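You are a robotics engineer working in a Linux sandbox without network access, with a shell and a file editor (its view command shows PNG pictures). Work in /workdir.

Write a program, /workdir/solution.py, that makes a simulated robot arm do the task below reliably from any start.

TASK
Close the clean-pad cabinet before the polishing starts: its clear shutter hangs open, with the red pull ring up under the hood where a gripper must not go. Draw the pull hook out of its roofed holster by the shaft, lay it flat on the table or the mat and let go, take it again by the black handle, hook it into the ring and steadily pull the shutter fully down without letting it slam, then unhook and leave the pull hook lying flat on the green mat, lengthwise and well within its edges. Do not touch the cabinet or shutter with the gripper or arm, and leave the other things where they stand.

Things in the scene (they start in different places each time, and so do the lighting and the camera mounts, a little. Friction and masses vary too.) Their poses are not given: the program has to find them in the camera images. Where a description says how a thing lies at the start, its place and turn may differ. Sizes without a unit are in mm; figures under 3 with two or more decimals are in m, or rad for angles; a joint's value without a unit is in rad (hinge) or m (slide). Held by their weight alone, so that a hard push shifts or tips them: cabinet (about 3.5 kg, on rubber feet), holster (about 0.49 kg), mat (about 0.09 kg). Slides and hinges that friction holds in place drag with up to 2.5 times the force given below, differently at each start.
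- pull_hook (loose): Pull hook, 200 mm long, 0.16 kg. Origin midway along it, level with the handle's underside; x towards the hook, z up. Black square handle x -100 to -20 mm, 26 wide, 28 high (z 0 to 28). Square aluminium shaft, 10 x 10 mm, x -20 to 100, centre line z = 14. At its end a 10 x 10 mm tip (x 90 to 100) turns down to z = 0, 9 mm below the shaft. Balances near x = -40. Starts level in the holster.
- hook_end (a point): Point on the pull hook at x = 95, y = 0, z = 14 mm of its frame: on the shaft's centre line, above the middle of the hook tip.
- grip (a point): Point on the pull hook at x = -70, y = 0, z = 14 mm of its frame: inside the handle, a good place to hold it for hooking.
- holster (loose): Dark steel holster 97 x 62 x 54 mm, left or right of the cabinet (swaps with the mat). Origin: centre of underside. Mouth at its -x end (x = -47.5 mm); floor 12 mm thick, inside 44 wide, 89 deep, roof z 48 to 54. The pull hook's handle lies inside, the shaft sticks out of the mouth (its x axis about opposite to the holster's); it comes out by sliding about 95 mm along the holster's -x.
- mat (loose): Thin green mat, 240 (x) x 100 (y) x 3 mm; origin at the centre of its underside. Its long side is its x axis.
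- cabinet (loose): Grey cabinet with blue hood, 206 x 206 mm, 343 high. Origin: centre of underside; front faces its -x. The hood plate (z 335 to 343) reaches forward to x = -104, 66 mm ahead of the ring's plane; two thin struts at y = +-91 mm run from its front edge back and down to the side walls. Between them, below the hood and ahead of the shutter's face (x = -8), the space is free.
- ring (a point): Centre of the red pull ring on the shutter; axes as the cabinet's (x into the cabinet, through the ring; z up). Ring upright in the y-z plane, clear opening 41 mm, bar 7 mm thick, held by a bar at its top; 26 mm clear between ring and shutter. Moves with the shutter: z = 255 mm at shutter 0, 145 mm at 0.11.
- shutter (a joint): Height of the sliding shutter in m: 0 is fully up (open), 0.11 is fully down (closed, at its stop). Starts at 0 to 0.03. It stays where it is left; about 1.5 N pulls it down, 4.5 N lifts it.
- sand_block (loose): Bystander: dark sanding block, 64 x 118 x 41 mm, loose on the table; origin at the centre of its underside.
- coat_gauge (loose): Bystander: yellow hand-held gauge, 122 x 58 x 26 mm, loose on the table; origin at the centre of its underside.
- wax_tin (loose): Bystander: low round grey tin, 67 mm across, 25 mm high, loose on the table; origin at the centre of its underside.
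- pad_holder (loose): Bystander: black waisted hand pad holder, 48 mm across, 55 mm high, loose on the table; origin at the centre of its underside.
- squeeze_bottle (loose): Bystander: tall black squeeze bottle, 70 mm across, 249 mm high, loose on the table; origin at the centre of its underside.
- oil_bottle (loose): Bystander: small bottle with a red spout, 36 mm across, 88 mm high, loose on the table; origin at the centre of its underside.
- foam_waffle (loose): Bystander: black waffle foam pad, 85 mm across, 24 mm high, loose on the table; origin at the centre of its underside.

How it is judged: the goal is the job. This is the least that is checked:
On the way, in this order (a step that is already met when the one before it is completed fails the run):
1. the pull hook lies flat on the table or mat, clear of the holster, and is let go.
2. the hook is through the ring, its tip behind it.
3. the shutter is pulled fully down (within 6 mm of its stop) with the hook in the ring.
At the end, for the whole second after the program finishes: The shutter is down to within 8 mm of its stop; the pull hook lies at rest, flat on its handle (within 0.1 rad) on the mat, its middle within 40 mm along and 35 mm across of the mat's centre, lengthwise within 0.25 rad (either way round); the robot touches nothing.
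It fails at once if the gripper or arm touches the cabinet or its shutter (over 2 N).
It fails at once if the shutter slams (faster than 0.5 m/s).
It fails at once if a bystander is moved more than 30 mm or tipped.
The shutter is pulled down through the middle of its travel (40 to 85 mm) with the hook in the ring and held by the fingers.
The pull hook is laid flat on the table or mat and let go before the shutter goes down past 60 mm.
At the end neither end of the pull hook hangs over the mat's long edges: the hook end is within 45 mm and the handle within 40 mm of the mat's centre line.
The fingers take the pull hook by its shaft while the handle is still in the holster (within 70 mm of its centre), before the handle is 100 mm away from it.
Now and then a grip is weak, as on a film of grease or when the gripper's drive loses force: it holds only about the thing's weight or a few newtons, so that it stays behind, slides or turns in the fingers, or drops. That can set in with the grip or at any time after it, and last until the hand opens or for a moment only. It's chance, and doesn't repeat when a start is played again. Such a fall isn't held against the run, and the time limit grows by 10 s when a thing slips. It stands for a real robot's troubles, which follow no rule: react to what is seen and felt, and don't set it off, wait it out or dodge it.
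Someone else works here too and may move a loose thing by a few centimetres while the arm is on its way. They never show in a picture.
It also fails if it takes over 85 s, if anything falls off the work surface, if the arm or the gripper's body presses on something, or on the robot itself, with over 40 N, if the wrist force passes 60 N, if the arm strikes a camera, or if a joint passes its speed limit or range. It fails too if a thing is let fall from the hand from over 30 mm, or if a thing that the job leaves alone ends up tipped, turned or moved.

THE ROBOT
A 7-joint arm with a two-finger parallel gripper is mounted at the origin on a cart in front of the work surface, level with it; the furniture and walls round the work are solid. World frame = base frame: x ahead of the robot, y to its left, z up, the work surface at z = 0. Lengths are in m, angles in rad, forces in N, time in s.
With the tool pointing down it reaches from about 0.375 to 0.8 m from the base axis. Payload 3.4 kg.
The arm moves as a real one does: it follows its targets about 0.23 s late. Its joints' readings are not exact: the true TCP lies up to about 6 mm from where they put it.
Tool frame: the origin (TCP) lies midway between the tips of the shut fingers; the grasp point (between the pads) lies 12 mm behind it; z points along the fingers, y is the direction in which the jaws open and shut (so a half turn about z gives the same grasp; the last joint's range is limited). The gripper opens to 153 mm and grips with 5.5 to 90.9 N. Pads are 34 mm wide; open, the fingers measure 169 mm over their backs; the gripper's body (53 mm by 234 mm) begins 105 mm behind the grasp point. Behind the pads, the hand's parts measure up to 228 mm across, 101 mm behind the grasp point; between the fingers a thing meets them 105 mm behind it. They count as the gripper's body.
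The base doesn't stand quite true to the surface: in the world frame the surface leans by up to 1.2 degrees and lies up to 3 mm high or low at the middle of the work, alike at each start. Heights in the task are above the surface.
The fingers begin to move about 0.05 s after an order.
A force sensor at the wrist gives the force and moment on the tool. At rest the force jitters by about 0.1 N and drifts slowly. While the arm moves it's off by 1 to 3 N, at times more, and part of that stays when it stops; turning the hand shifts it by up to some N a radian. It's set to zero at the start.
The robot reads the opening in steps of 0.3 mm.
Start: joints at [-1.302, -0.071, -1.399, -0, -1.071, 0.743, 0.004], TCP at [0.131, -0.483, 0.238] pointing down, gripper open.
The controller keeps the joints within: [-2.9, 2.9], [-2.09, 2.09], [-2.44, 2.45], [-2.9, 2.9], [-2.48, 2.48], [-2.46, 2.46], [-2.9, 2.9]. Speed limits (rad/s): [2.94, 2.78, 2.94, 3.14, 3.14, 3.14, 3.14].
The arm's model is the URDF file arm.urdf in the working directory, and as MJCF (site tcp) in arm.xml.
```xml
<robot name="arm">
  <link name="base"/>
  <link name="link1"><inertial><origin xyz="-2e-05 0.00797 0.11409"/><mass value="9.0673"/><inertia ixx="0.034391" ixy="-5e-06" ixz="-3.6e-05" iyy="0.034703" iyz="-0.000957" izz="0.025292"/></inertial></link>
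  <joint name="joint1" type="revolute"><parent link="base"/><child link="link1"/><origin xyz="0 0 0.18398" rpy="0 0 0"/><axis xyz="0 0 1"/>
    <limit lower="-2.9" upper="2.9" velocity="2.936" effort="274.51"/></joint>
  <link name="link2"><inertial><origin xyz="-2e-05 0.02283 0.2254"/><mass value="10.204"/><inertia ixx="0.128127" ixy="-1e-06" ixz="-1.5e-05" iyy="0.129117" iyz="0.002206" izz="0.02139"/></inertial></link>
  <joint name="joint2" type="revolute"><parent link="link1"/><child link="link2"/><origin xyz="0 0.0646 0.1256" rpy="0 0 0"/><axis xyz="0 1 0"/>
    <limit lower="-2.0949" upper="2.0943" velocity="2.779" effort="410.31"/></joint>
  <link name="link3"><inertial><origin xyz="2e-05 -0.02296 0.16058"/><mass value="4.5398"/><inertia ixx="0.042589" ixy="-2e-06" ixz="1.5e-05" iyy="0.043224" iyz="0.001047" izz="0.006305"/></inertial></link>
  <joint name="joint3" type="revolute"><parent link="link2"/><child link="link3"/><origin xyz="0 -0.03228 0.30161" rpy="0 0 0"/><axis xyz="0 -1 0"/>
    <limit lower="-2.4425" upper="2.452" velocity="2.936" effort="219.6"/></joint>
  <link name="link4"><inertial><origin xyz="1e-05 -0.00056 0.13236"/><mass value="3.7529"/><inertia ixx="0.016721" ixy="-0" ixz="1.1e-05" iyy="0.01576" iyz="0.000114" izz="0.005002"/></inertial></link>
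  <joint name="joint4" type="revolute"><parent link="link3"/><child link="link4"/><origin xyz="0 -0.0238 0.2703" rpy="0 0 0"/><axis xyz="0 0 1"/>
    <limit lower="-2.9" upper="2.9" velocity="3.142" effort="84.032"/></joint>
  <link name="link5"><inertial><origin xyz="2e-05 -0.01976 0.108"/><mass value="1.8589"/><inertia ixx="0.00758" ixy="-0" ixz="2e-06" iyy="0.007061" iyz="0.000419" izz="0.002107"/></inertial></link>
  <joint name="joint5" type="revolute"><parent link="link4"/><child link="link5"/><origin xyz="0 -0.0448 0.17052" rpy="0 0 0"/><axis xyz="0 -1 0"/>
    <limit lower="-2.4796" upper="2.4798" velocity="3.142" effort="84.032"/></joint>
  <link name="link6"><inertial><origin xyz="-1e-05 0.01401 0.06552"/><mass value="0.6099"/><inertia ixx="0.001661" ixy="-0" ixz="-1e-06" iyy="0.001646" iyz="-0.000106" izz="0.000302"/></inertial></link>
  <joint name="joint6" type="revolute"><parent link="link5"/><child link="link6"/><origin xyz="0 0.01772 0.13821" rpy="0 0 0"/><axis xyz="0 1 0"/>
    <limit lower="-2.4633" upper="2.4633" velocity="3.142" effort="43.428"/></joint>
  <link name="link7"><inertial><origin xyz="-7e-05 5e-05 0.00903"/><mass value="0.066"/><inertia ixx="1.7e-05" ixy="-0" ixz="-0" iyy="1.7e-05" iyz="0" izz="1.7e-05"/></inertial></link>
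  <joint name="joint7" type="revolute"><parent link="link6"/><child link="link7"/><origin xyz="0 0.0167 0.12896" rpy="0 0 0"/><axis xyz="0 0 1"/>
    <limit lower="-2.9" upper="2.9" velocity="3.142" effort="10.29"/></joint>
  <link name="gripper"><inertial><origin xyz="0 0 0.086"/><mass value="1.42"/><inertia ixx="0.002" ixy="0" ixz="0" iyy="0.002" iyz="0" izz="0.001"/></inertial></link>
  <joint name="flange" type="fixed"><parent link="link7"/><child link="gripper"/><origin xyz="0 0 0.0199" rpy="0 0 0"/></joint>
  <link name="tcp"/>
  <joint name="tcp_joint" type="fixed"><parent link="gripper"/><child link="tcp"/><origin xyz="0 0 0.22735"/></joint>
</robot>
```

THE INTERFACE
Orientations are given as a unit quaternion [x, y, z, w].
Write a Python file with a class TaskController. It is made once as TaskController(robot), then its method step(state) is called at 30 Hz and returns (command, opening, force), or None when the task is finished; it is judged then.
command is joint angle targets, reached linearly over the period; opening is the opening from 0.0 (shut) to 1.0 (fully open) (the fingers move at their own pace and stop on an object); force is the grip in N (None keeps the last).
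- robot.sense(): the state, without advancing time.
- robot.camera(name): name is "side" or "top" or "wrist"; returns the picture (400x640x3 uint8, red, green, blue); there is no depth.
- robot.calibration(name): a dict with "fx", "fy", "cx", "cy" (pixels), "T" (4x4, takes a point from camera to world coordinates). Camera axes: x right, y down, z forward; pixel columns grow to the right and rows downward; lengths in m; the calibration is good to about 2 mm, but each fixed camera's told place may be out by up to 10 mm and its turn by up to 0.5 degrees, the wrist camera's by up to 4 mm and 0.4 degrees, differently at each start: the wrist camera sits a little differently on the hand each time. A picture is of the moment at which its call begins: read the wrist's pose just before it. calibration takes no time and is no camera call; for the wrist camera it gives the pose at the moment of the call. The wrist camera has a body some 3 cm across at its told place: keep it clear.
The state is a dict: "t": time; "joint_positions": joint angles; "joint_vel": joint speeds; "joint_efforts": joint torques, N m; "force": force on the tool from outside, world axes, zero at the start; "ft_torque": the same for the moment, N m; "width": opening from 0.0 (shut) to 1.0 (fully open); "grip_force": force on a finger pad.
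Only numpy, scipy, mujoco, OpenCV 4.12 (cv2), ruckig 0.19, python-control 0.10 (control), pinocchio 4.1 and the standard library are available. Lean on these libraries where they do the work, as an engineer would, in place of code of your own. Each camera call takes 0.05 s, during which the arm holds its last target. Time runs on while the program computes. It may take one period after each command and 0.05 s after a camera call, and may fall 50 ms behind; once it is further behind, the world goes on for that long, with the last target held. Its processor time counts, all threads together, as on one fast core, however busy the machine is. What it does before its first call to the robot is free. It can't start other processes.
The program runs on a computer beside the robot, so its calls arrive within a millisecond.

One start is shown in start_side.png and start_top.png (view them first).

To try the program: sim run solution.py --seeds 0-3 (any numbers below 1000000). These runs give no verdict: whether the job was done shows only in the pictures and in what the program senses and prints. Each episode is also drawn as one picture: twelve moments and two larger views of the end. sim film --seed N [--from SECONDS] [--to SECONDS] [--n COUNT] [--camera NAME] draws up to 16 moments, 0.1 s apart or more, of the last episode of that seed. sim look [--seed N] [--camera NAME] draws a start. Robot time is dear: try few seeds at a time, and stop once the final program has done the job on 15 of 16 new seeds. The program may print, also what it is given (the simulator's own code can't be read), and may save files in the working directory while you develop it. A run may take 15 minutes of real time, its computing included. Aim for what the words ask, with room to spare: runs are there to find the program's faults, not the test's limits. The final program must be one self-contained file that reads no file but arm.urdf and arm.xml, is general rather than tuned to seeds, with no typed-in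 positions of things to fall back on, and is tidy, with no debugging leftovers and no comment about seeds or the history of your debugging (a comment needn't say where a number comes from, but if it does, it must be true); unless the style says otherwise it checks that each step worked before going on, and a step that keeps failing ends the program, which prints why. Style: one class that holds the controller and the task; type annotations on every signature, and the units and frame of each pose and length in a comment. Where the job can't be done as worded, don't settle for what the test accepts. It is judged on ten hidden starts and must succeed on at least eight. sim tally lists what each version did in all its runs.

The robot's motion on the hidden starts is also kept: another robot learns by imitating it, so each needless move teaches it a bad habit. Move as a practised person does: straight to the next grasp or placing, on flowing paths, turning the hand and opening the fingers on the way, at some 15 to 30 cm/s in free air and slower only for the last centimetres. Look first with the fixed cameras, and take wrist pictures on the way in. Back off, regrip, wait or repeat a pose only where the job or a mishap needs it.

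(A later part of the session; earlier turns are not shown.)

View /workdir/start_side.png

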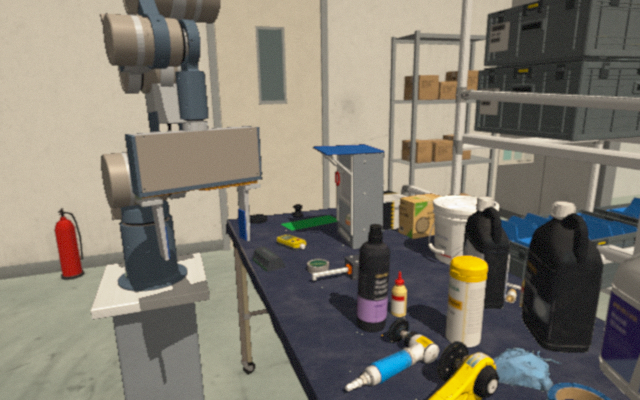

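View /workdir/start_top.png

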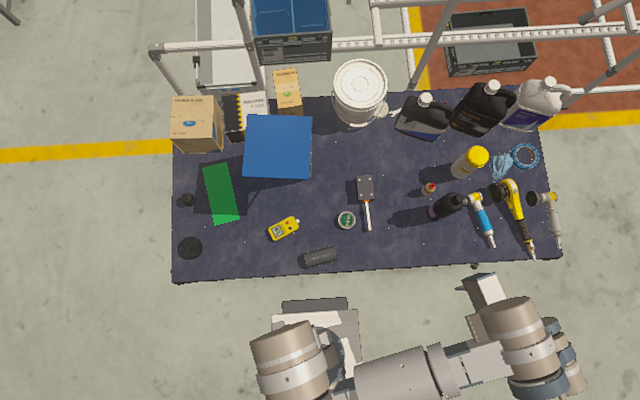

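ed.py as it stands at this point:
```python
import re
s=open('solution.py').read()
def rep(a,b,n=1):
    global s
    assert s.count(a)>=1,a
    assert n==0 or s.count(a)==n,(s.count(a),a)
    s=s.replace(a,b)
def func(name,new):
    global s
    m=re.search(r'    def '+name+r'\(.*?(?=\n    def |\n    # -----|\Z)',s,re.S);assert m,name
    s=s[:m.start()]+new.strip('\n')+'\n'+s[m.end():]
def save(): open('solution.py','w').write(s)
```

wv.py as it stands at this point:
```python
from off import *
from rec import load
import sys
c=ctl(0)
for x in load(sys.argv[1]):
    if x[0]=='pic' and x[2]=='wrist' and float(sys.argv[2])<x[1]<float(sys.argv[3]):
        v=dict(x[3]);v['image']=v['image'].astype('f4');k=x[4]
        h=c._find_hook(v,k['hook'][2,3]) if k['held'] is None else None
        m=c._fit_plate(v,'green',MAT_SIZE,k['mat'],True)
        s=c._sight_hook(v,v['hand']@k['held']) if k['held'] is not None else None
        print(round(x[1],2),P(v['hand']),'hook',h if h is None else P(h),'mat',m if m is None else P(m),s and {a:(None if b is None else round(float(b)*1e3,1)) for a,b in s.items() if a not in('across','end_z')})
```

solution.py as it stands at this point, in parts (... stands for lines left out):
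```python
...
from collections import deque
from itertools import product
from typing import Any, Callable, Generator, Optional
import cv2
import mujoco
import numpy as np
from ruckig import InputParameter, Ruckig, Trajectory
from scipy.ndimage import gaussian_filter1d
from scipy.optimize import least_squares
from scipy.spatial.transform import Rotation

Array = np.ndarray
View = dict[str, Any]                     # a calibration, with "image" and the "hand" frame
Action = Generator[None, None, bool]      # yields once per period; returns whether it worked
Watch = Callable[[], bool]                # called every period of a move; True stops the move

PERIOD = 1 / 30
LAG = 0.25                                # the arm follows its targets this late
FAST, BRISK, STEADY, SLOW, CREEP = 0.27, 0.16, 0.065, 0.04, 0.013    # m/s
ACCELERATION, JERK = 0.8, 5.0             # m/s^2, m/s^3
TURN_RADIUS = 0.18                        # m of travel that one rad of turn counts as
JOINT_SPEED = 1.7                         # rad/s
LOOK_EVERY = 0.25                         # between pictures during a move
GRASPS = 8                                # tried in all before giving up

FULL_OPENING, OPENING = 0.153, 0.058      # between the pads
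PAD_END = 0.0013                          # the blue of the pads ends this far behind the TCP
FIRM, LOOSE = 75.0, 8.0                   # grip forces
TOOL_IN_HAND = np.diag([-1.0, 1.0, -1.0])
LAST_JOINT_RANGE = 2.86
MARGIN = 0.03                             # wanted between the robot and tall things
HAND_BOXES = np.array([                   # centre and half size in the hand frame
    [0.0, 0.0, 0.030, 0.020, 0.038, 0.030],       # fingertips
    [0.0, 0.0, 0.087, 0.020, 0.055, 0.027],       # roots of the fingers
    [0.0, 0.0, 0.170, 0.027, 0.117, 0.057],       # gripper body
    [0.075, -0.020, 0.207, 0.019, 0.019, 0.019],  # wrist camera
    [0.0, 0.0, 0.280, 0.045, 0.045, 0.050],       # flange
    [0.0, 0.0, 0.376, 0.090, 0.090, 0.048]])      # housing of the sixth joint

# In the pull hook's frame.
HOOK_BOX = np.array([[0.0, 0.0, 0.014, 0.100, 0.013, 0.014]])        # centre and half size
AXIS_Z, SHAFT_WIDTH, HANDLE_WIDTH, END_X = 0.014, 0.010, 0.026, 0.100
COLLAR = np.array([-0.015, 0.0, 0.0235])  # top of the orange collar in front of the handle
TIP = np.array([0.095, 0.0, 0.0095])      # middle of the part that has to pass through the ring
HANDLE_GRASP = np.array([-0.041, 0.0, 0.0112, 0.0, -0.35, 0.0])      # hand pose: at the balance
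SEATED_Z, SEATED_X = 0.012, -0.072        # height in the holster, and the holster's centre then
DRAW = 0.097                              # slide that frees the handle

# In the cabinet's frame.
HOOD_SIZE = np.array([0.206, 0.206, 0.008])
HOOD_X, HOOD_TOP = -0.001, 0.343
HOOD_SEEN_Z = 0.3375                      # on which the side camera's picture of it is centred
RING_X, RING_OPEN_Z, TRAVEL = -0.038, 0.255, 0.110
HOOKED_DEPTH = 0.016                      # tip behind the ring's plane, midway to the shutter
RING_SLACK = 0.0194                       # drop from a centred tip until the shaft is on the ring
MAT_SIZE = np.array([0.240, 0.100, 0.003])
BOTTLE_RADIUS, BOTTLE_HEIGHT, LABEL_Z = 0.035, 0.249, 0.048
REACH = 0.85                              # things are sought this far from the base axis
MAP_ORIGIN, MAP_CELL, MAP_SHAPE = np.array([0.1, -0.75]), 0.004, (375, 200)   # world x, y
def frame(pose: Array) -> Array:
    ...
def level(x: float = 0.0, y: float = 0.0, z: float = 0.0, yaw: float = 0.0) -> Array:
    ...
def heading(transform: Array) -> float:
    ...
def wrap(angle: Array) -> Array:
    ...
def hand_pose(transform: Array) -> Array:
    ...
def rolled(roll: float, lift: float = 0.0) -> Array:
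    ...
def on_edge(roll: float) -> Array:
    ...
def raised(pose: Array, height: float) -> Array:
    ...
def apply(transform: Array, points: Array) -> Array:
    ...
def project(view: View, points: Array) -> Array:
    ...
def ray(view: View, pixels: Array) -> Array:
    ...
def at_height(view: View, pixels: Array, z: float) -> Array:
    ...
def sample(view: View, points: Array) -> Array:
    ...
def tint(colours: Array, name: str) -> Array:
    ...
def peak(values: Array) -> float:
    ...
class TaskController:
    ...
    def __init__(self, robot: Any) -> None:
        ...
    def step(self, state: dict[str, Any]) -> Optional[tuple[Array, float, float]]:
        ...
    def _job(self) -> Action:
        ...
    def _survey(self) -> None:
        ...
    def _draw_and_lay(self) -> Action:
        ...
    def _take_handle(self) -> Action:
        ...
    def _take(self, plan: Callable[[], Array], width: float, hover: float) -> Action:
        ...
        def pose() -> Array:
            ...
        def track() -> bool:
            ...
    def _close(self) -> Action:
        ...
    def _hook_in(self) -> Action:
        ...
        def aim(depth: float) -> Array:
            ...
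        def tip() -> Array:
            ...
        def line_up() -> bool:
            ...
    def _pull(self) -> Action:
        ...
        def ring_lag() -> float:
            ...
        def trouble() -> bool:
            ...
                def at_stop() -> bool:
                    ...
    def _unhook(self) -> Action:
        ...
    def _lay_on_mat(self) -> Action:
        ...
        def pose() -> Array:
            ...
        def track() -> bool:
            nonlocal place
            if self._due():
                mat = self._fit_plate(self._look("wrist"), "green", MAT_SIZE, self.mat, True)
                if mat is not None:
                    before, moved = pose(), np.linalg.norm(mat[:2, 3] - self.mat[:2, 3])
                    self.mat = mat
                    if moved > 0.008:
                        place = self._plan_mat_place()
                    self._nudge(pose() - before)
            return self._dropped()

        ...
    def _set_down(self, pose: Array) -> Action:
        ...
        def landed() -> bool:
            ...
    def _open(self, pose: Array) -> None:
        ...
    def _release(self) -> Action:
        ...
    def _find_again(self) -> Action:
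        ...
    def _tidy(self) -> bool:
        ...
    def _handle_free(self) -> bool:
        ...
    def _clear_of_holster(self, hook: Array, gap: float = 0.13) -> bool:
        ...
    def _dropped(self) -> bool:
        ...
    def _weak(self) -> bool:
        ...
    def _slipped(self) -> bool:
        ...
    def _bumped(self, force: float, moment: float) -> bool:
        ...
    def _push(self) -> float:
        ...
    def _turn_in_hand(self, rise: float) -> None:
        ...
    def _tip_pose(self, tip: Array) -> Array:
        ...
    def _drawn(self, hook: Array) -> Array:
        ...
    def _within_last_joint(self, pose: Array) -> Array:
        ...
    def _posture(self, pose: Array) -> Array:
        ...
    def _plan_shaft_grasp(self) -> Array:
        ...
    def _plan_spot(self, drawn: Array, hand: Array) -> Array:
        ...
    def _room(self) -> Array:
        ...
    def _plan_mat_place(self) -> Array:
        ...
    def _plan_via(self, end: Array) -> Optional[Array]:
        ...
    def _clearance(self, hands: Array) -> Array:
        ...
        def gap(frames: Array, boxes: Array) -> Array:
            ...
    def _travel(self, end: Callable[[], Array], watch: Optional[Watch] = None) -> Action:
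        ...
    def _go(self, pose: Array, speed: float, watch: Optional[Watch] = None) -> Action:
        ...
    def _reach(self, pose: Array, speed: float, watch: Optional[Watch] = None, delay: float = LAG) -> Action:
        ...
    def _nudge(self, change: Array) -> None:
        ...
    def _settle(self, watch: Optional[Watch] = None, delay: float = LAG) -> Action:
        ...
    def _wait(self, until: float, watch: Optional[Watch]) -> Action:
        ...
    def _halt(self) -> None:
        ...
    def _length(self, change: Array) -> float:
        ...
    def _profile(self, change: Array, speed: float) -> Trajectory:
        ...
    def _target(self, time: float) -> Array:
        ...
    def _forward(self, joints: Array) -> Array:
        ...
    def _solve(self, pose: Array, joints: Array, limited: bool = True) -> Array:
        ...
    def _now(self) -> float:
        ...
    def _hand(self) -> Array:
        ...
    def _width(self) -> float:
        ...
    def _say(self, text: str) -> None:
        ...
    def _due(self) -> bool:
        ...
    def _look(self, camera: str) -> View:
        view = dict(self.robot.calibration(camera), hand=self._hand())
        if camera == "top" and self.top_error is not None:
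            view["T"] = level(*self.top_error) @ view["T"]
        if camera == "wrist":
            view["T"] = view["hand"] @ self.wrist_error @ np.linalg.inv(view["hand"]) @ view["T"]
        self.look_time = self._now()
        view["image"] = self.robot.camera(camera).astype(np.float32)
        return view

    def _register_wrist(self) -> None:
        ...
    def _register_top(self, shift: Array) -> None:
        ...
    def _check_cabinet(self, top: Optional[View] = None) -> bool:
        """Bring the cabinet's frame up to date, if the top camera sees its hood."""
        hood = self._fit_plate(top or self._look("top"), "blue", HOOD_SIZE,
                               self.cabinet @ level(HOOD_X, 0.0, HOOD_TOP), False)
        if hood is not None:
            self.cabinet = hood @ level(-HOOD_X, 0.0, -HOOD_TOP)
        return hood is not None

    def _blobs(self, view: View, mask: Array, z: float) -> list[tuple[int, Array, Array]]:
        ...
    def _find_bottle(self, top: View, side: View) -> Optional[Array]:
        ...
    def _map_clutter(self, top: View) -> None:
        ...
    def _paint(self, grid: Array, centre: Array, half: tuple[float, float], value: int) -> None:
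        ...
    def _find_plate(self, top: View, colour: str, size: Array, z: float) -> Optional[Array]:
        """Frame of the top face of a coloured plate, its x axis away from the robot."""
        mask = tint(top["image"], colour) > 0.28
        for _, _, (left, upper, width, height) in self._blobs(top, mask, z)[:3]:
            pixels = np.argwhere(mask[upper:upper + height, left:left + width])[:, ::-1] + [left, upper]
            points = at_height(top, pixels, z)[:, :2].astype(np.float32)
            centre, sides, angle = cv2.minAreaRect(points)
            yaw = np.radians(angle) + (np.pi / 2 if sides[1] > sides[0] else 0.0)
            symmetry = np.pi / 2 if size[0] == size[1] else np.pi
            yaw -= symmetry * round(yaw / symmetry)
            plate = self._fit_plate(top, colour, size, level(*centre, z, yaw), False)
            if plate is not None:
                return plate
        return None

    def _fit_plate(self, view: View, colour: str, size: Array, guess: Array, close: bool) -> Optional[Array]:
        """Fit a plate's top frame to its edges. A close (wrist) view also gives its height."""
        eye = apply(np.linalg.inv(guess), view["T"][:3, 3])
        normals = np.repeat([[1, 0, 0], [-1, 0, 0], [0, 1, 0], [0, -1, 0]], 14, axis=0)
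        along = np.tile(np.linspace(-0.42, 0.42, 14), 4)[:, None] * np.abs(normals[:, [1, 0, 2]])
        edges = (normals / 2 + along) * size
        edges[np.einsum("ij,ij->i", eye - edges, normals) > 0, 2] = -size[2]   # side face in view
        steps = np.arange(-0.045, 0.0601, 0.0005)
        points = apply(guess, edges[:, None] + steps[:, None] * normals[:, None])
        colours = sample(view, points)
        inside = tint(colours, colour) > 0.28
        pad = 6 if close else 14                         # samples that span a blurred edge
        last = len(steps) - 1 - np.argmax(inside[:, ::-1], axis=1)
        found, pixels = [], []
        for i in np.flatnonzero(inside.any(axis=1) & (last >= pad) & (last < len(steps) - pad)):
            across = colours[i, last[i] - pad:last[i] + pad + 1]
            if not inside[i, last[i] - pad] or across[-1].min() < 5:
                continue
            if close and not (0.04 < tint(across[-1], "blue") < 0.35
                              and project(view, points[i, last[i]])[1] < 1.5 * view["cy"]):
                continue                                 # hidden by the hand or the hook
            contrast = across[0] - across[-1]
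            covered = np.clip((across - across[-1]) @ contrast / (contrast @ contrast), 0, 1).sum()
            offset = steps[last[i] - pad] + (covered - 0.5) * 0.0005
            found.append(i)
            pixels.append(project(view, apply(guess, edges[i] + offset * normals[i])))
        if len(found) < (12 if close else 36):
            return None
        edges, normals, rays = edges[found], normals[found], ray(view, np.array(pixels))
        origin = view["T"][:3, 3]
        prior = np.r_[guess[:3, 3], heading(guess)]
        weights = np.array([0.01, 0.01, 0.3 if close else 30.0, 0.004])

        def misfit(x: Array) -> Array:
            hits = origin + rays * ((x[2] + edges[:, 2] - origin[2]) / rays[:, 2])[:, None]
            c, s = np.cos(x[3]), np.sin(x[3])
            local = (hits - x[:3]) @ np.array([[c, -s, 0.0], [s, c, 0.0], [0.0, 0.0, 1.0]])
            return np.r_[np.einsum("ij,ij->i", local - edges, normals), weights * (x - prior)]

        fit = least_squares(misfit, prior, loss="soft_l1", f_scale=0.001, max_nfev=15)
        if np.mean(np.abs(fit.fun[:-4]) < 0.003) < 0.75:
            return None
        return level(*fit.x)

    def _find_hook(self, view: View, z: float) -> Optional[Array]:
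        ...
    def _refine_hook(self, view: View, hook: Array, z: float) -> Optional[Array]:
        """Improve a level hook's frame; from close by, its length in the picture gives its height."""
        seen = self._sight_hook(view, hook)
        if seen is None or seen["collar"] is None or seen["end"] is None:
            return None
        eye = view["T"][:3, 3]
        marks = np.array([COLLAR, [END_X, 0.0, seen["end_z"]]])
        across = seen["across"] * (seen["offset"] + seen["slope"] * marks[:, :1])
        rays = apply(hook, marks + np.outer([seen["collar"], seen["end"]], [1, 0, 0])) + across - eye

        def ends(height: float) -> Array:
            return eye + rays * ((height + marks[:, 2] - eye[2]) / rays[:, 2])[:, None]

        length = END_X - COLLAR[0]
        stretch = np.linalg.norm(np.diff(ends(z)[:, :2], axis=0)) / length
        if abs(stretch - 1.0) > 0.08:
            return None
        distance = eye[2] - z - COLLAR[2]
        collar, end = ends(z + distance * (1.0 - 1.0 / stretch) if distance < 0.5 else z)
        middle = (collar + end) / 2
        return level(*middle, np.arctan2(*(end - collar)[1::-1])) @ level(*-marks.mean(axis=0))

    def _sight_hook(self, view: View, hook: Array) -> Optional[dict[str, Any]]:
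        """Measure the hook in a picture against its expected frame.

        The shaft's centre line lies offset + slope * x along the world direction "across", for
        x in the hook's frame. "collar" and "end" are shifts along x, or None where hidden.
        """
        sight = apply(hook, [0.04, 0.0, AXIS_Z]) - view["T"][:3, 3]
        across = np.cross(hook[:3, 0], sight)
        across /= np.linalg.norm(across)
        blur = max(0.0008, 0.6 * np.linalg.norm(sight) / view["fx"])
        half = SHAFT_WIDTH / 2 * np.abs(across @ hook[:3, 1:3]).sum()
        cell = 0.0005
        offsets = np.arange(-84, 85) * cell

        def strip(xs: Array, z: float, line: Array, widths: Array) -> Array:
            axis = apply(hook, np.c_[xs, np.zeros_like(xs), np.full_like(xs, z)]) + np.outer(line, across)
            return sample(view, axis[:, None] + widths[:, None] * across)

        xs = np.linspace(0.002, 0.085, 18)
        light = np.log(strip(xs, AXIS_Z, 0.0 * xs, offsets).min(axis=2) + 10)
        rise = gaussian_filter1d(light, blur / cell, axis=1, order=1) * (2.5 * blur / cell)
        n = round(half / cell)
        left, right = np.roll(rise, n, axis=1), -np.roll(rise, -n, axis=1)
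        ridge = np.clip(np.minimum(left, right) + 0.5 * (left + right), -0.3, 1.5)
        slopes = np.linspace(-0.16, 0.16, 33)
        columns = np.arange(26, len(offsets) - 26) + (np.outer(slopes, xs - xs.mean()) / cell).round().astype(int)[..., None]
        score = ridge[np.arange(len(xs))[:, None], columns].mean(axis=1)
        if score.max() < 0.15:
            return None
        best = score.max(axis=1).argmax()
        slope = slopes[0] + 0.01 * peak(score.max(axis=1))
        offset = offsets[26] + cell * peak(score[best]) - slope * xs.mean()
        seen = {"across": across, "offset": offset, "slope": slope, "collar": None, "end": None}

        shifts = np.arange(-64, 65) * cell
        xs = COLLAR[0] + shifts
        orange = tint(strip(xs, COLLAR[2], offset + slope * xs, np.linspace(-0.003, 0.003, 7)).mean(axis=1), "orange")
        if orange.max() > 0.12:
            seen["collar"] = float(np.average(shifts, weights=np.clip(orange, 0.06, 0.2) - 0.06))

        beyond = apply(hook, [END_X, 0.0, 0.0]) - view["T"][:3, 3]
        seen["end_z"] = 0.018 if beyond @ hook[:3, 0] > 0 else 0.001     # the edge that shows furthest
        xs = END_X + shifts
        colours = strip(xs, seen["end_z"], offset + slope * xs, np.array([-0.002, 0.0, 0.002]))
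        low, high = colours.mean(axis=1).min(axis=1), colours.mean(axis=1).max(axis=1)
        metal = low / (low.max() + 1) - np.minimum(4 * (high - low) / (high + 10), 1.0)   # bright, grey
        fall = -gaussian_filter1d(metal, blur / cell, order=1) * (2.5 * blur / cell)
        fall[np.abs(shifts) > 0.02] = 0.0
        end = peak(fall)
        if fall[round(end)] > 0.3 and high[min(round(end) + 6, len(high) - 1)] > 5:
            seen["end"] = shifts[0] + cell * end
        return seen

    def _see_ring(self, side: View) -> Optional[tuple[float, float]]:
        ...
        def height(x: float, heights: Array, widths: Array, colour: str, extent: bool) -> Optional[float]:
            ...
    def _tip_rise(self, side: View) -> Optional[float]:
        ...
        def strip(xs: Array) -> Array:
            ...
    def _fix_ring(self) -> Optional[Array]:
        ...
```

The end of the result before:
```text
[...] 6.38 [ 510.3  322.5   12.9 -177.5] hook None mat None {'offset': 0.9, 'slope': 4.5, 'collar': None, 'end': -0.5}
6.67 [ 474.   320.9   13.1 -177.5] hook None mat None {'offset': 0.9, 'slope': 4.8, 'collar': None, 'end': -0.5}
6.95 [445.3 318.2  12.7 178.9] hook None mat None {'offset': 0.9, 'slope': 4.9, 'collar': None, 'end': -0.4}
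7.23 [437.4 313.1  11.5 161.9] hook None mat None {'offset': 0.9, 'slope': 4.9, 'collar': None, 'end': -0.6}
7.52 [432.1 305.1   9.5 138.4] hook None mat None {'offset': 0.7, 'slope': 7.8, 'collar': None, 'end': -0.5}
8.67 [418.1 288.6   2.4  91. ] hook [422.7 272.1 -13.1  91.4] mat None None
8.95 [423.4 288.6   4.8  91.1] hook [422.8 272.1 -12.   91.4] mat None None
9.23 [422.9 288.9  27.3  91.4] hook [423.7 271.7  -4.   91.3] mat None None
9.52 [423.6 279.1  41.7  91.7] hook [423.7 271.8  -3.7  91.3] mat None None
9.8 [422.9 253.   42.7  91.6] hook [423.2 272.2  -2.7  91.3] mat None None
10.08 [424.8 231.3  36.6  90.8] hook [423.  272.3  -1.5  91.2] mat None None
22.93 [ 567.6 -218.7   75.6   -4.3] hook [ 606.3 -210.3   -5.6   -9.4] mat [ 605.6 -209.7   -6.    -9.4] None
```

```bash
cd /workdir; cat > e10.py <<'E'
from ed import *
rep('''        if orange.max() > 0.12:
            seen["collar"] = float(np.average(shifts, weights=np.clip(orange, 0.06, 0.2) - 0.06))
''','''        if orange.max() > 0.12 and not view["close"]:
            seen["collar"] = float(np.average(shifts, weights=np.clip(orange, 0.06, 0.2) - 0.06))
        elif orange.max() > 0.12:                        # by its edge against the handle
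            edge = peak(gaussian_filter1d(np.clip(orange, 0.0, 0.2), 2.0, order=1))
            behind = apply(hook, COLLAR + [shifts[round(edge)] - 0.004, 0.0, 0.0])
            if project(view, behind)[1] < BODY_ROW:
                seen["collar"] = shifts[0] + cell * edge + COLLAR_HALF
''')
rep("TIP = np.array","COLLAR_HALF = 0.005                       # half its length\nTIP = np.array")
rep("MARGIN = 0.03","BODY_ROW = 305                            # below this the gripper hides the wrist camera's view\nMARGIN = 0.03")
rep("hand=self._hand())",'hand=self._hand(), close=camera == "wrist")')
rep('with "image" and the "hand" frame','with "image", "hand" frame, "close"')
rep("guess: Array, close: bool)","guess: Array)")
rep("        eye = apply(np.linalg.inv(guess), view[\"T\"][:3, 3])\n","        close, eye = view[\"close\"], apply(np.linalg.inv(guess), view[\"T\"][:3, 3])\n")
rep("self.mat, True)","self.mat)");rep("level(*centre, z, yaw), False)","level(*centre, z, yaw))");rep("HOOD_TOP), False)","HOOD_TOP))")
rep('< 1.5 * view["cy"]','< BODY_ROW')
rep("if distance < 0.5 else z",'if view["close"] else z')
save()
E
python3 e10.py; sed -i "s/k\['mat'\],True/k['mat']/; s/k=x\[4\]/k=x[4];v['close']=True/" wv.py; for r in 19928584 20014135 19928581 19679168; do python3 wv.py $r 0 30 | grep -v "hook None" | cut -c1-120; done
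```

```text
2.3 [ 481.8 -293.7  147.2 -167.1] hook [ 548.  -297.3    7.1 -178.4] mat None None
2.58 [ 526.6 -279.   117.5 -172.6] hook [ 548.5 -296.8    7.4 -178.5] mat None None
2.87 [ 519.5 -282.7   77.5 -171.6] hook [ 547.8 -296.1    8.5 -178.5] mat None None
7.72 [ 365.  -290.5   75.8 -140.1] hook [ 418.8 -250.2   -3.3 -144.5] mat None None
8.28 [ 359.8 -278.8   77.5 -142.1] hook [ 419.2 -250.7   -3.3 -144.5] mat None None
8.78 [ 395.6 -259.4   94.  -143.7] hook [ 421.5 -251.3   -6.  -144.5] mat None None
9.07 [ 418.2 -256.7   75.2 -144.2] hook [ 421.6 -251.3   -6.2 -144.5] mat None None
9.35 [ 408.4 -259.7   38.9 -144.6] hook [ 421.7 -251.3   -6.  -144.5] mat None None
13.48 [ 405.  -246.2   44.2  -84.4] hook [ 404.5 -244.9   -6.7  -83.6] mat None None
13.77 [ 399.6 -209.5   41.3  -83.2] hook [ 405.  -245.5   -7.1  -83.4] mat None None
14.05 [ 401.6 -205.5   29.1  -83.5] hook [ 405.3 -245.8   -7.4  -83.4] mat None None
26.27 [567.7 282.7  76.4   4.5] hook [606.9 283.1   4.4   4.5] mat [605.9 284.7   3.6   4.5] None
3.53 [520.1 203.7 128.4 162.2] hook [ 557.   232.8  -10.5 -179.7] mat None None
3.82 [543.5 243.1 112.3 175.3] hook [ 552.2  234.6   15.5 -179.9] mat None None
4.1 [541.3 240.2  68.5 179.3] hook [ 551.2  234.5   16.  -179.8] mat None None
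4.38 [ 539.3  234.7   41.3 -179.8] hook [ 551.5  234.7   15.7 -179.8] mat None None
9.05 [438.2 234.5  39.3  88.7] hook [441.  217.    4.1  89. ] mat None None
9.33 [437.9 225.5  51.8  89.3] hook [440.6 216.4   2.7  89.2] mat None None
9.62 [434.9 190.9  49.1  89.2] hook [439.7 215.7   2.5  89. ] mat None None
9.9 [439.2 173.5  44.8  88.5] hook [439.  215.9   1.8  89.1] mat None None
27.03 [ 520.4 -291.8  129.8    3.6] hook [ 602.5 -321.7   -1.3    5.1] mat [ 602.3 -335.1   -4.4    4.9] None
27.32 [ 557.6 -313.1  100.2    3.6] hook [ 602.7 -320.6   -3.2    4.9] mat [ 602.1 -334.3   -5.3    4.8] None
27.6 [ 561.7 -323.    62.     4.6] hook [ 602.8 -320.4   -3.6    5.2] mat [ 602.  -334.    -5.2    4.9] None
27.88 [ 562.3 -323.8   38.6    5. ] hook [ 603.1 -320.2   -3.5    5.1] mat [ 601.5 -333.9   -4.9    4.9] None
3.33 [446.1 184.1 141.3 133.4] hook [ 558.7  326.1   12.6 -177.2] mat None None
4.08 [535.7 317.5 112.6 179.4] hook [ 557.6  326.    12.1 -177.4] mat None None
4.37 [ 539.8  324.3   75.3 -177.6] hook [ 557.5  326.    11.6 -177.4] mat None None
9.52 [423.6 279.1  41.7  91.7] hook [423.8 271.6  -2.1  91.3] mat None None
9.8 [422.9 253.   42.7  91.6] hook [423.3 272.1  -2.4  91.2] mat None None
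10.08 [424.8 231.3  36.6  90.8] hook [423.  272.2  -1.4  91.3] mat None None
22.93 [ 567.6 -218.7   75.6   -4.3] hook [ 606.2 -210.3   -5.3   -9.4] mat [ 605.6 -209.7   -6.    -9.4] None
```

```bash
cd /workdir; sed -i 's/COLLAR = np.array(\[-0.015, 0.0, 0.0235\])/COLLAR = np.array([-0.015, 0.0, 0.0255])/' solution.py; for r in 19928584 20014135; do python3 wv.py $r 0 30 | grep -v "hook None" | cut -c1-120 | awk '{printf "%s ",$(NF>0?0:0)}' | grep -o "hook \[[^]]*\]" | awk '{printf "%s ", $(NF-1)}'; echo; done; rm d/r[12]*; sim run dev.py --seeds 102-103;  sim run dev.py --seeds 105-105; sim run dev.py --seeds 108-115
```

```text
3.5 4.5 5.2 -7.4 -5.5 -6.9 -8.5 -7.9 -7.5 -7.8 -7. -7.1 4.8 
13. 13.5 13. 89. 0.6 89. 89. -0.5 -2.8 -3.3 5. 
seed 102: ran (24.55 s)
  peaks (forces smoothed over 0.04 s; joint_speed as a share of its limit): {'wrist_N': 11.82, 'joint_speed': 0.51}
  printed:
    record 20719492
      _pull 15.5-18.5 True hook [424.5 272.7   1.9  90.9] sh 111.3 ring [624.9  67.9 142.6  -4.4] w 25.5
      _find_again 22.2-23.1 True hook [ 605.7 -220.8   -0.8   -4.6] sh 111.3 ring [624.9  67.9 142.6  -4.4] w 25.5
    23.2 s: shutter closed, hook on the mat
seed 103: ran (23.62 s)
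  peaks (forces smoothed over 0.04 s; joint_speed as a share of its limit): {'wrist_N': 10.3, 'joint_speed': 0.56}
  printed:
    record 20719626
      _pull 15.0-17.3 True hook [ 356.  -182.7   -4.7 -102.4] sh 112.5 ring [623.9 -28.5 131.9   8.3] w 25.5
      _find_again 21.3-22.1 True hook [606.9 287.6   5.9   4.4] sh 112.5 ring [623.9 -28.5 131.9   8.3] w 25.5
    22.3 s: shutter closed, hook on the mat
seed 102 drawn, picture: /workdir/pics/film_57_102.png
seed 103 drawn, picture: /workdir/pics/film_57_103.png
2 run
seed 105: ran (30.73 s)
  peaks (forces smoothed over 0.04 s; joint_speed as a share of its limit): {'wrist_N': 18.81, 'joint_speed': 0.54}; upsets: ['cabinet was moved 29 mm at 17.4 s']
  printed:
    record 20820509
    18.7 s: the cabinet was moved
    18.7 s: the shutter stayed at 96 mm
      _pull 15.7-18.7 False hook [436.9 213.7   1.5  88.9] sh 96.2 ring [662.5  38.7 152.7  -0.5] w 25.5
      _pull 22.9-24.6 True hook [436.9 213.7   1.5  88.9] sh 113.1 ring [662.4  38.  135.4  -0.2] w 25.5
      _find_again 28.4-29.3 True hook [ 589.7 -313.7   -2.8    5.1] sh 113.1 ring [662.4  38.  135.4  -0.2] w 25.5
    29.4 s: shutter closed, hook on the mat
seed 105 drawn, picture: /workdir/pics/film_58_105.png
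1 run
seed 108: ran (24.02 s)
  peaks (forces smoothed over 0.04 s; joint_speed as a share of its limit): {'wrist_N': 18.86, 'joint_speed': 0.52}
  printed:
    record 21029920
      _pull 15.3-17.9 True hook [419.  291.8   0.1  97.8] sh 109.9 ring [681.2   1.6 141.9  -3.8] w 25.5
      _find_again 21.7-22.6 True hook [ 605.1 -314.1   -4.3   -0. ] sh 109.9 ring [681.2   1.6 141.9  -3.8] w 25.5
    22.7 s: shutter closed, hook on the mat
seed 109: ran (23.28 s)
  peaks (forces smoothed over 0.04 s; joint_speed as a share of its limit): {'wrist_N': 17.99, 'joint_speed': 0.47}
  printed:
    record 21029913
      _pull 14.6-17.1 True hook [ 411.9 -384.2   -7.8 -148.1] sh 110.0 ring [659.4 -30.6 138.   -4. ] w 25.5
      _find_again 21.0-21.8 True hook [621.2 248.4   8.7  -1.1] sh 110.0 ring [659.4 -30.6 138.   -4. ] w 25.5
    22.0 s: shutter closed, hook on the mat
seed 110: ran (22.72 s)
  peaks (forces smoothed over 0.04 s; joint_speed as a share of its limit): {'wrist_N': 19.63, 'joint_speed': 0.51}
  printed:
    record 21029915
      _pull 14.3-16.9 True hook [ 384.5 -206.7   -5.2  -84.9] sh 109.8 ring [657.5  43.3 147.   -0.1] w 25.5
      _find_again 20.4-21.2 True hook [579.2 326.9   7.4  -6.8] sh 109.8 ring [657.5  43.3 147.   -0.1] w 25.5
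    21.4 s: shutter closed, hook on the mat
seed 111: ran (22.87 s)
  peaks (forces smoothed over 0.04 s; joint_speed as a share of its limit): {'wrist_N': 16.59, 'joint_speed': 0.53}
  printed:
    record 21029915
      _pull 14.3-16.9 True hook [ 394.  -310.5   -6.3  -78.7] sh 109.5 ring [582.5 -33.3 144.1   3.2] w 25.5
      _find_again 20.6-21.4 True hook [552.6 272.4   7.1   4.3] sh 109.5 ring [582.5 -33.3 144.1   3.2] w 25.5
    21.6 s: shutter closed, hook on the mat
seed 112: ran (25.28 s)
  peaks (forces smoothed over 0.04 s; joint_speed as a share of its limit): {'wrist_N': 16.43, 'joint_speed': 0.56}
  printed:
    record 21108802
      _pull 17.0-19.3 True hook [ 373.5 -203.    -5.1 -110.9] sh 113.9 ring [653.5 -45.6 137.2 -11. ] w 25.5
      _find_again 23.0-23.9 True hook [622.2 214.5   6.9   6.6] sh 113.9 ring [653.5 -45.6 137.2 -11. ] w 25.5
    24.0 s: shutter closed, hook on the mat
seed 113: ran (23.45 s)
  peaks (forces smoothed over 0.04 s; joint_speed as a share of its limit): {'wrist_N': 16.41, 'joint_speed': 0.5}
  printed:
    record 21108932
      _pull 15.6-17.7 True hook [380.4 346.3   3.8  96.6] sh 110.3 ring [623.2   5.6 138.9   2.5] w 25.5
      _find_again 21.1-22.0 True hook [ 600.8 -202.7    0.9    1.4] sh 110.3 ring [623.2   5.6 138.9   2.5] w 25.5
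    22.1 s: shutter closed, hook on the mat
seed 114: ran (22.17 s)
  peaks (forces smoothed over 0.04 s; joint_speed as a share of its limit): {'wrist_N': 11.13, 'joint_speed': 0.55}
  printed:
    record 21113394
      _pull 13.4-16.0 True hook [ 427.7 -223.6   -3.8  -88.4] sh 109.7 ring [651.3  -6.6 141.8   4.7] w 25.5
      _find_again 19.9-20.7 True hook [621.5 295.3   7.3 -12.3] sh 109.7 ring [651.3  -6.6 141.8   4.7] w 25.5
    20.9 s: shutter closed, hook on the mat
seed 115: ran (23.02 s)
  peaks (forces smoothed over 0.04 s; joint_speed as a share of its limit): {'wrist_N': 10.87, 'joint_speed': 0.56}
  printed:
    record 21114250
      _pull 14.3-16.8 True hook [ 396.4 -334.6   -5.7  -91.1] sh 110.4 ring [611.3 -42.9 139.8   7.9] w 25.5
      _find_again 20.7-21.6 True hook [585.8 259.9   8.3   4.2] sh 110.4 ring [611.3 -42.9 139.8   7.9] w 25.5
    21.7 s: shutter closed, hook on the mat
seed 108 drawn, picture: /workdir/pics/film_66_108.png
seed 109 drawn, picture: /workdir/pics/film_66_109.png
seed 110 drawn, picture: /workdir/pics/film_66_110.png
seed 111 drawn, picture: /workdir/pics/film_66_111.png
seed 112 drawn, picture: /workdir/pics/film_66_112.png
seed 113 drawn, picture: /workdir/pics/film_66_113.png
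seed 114 drawn, picture: /workdir/pics/film_66_114.png
seed 115 drawn, picture: /workdir/pics/film_66_115.png
8 run
```

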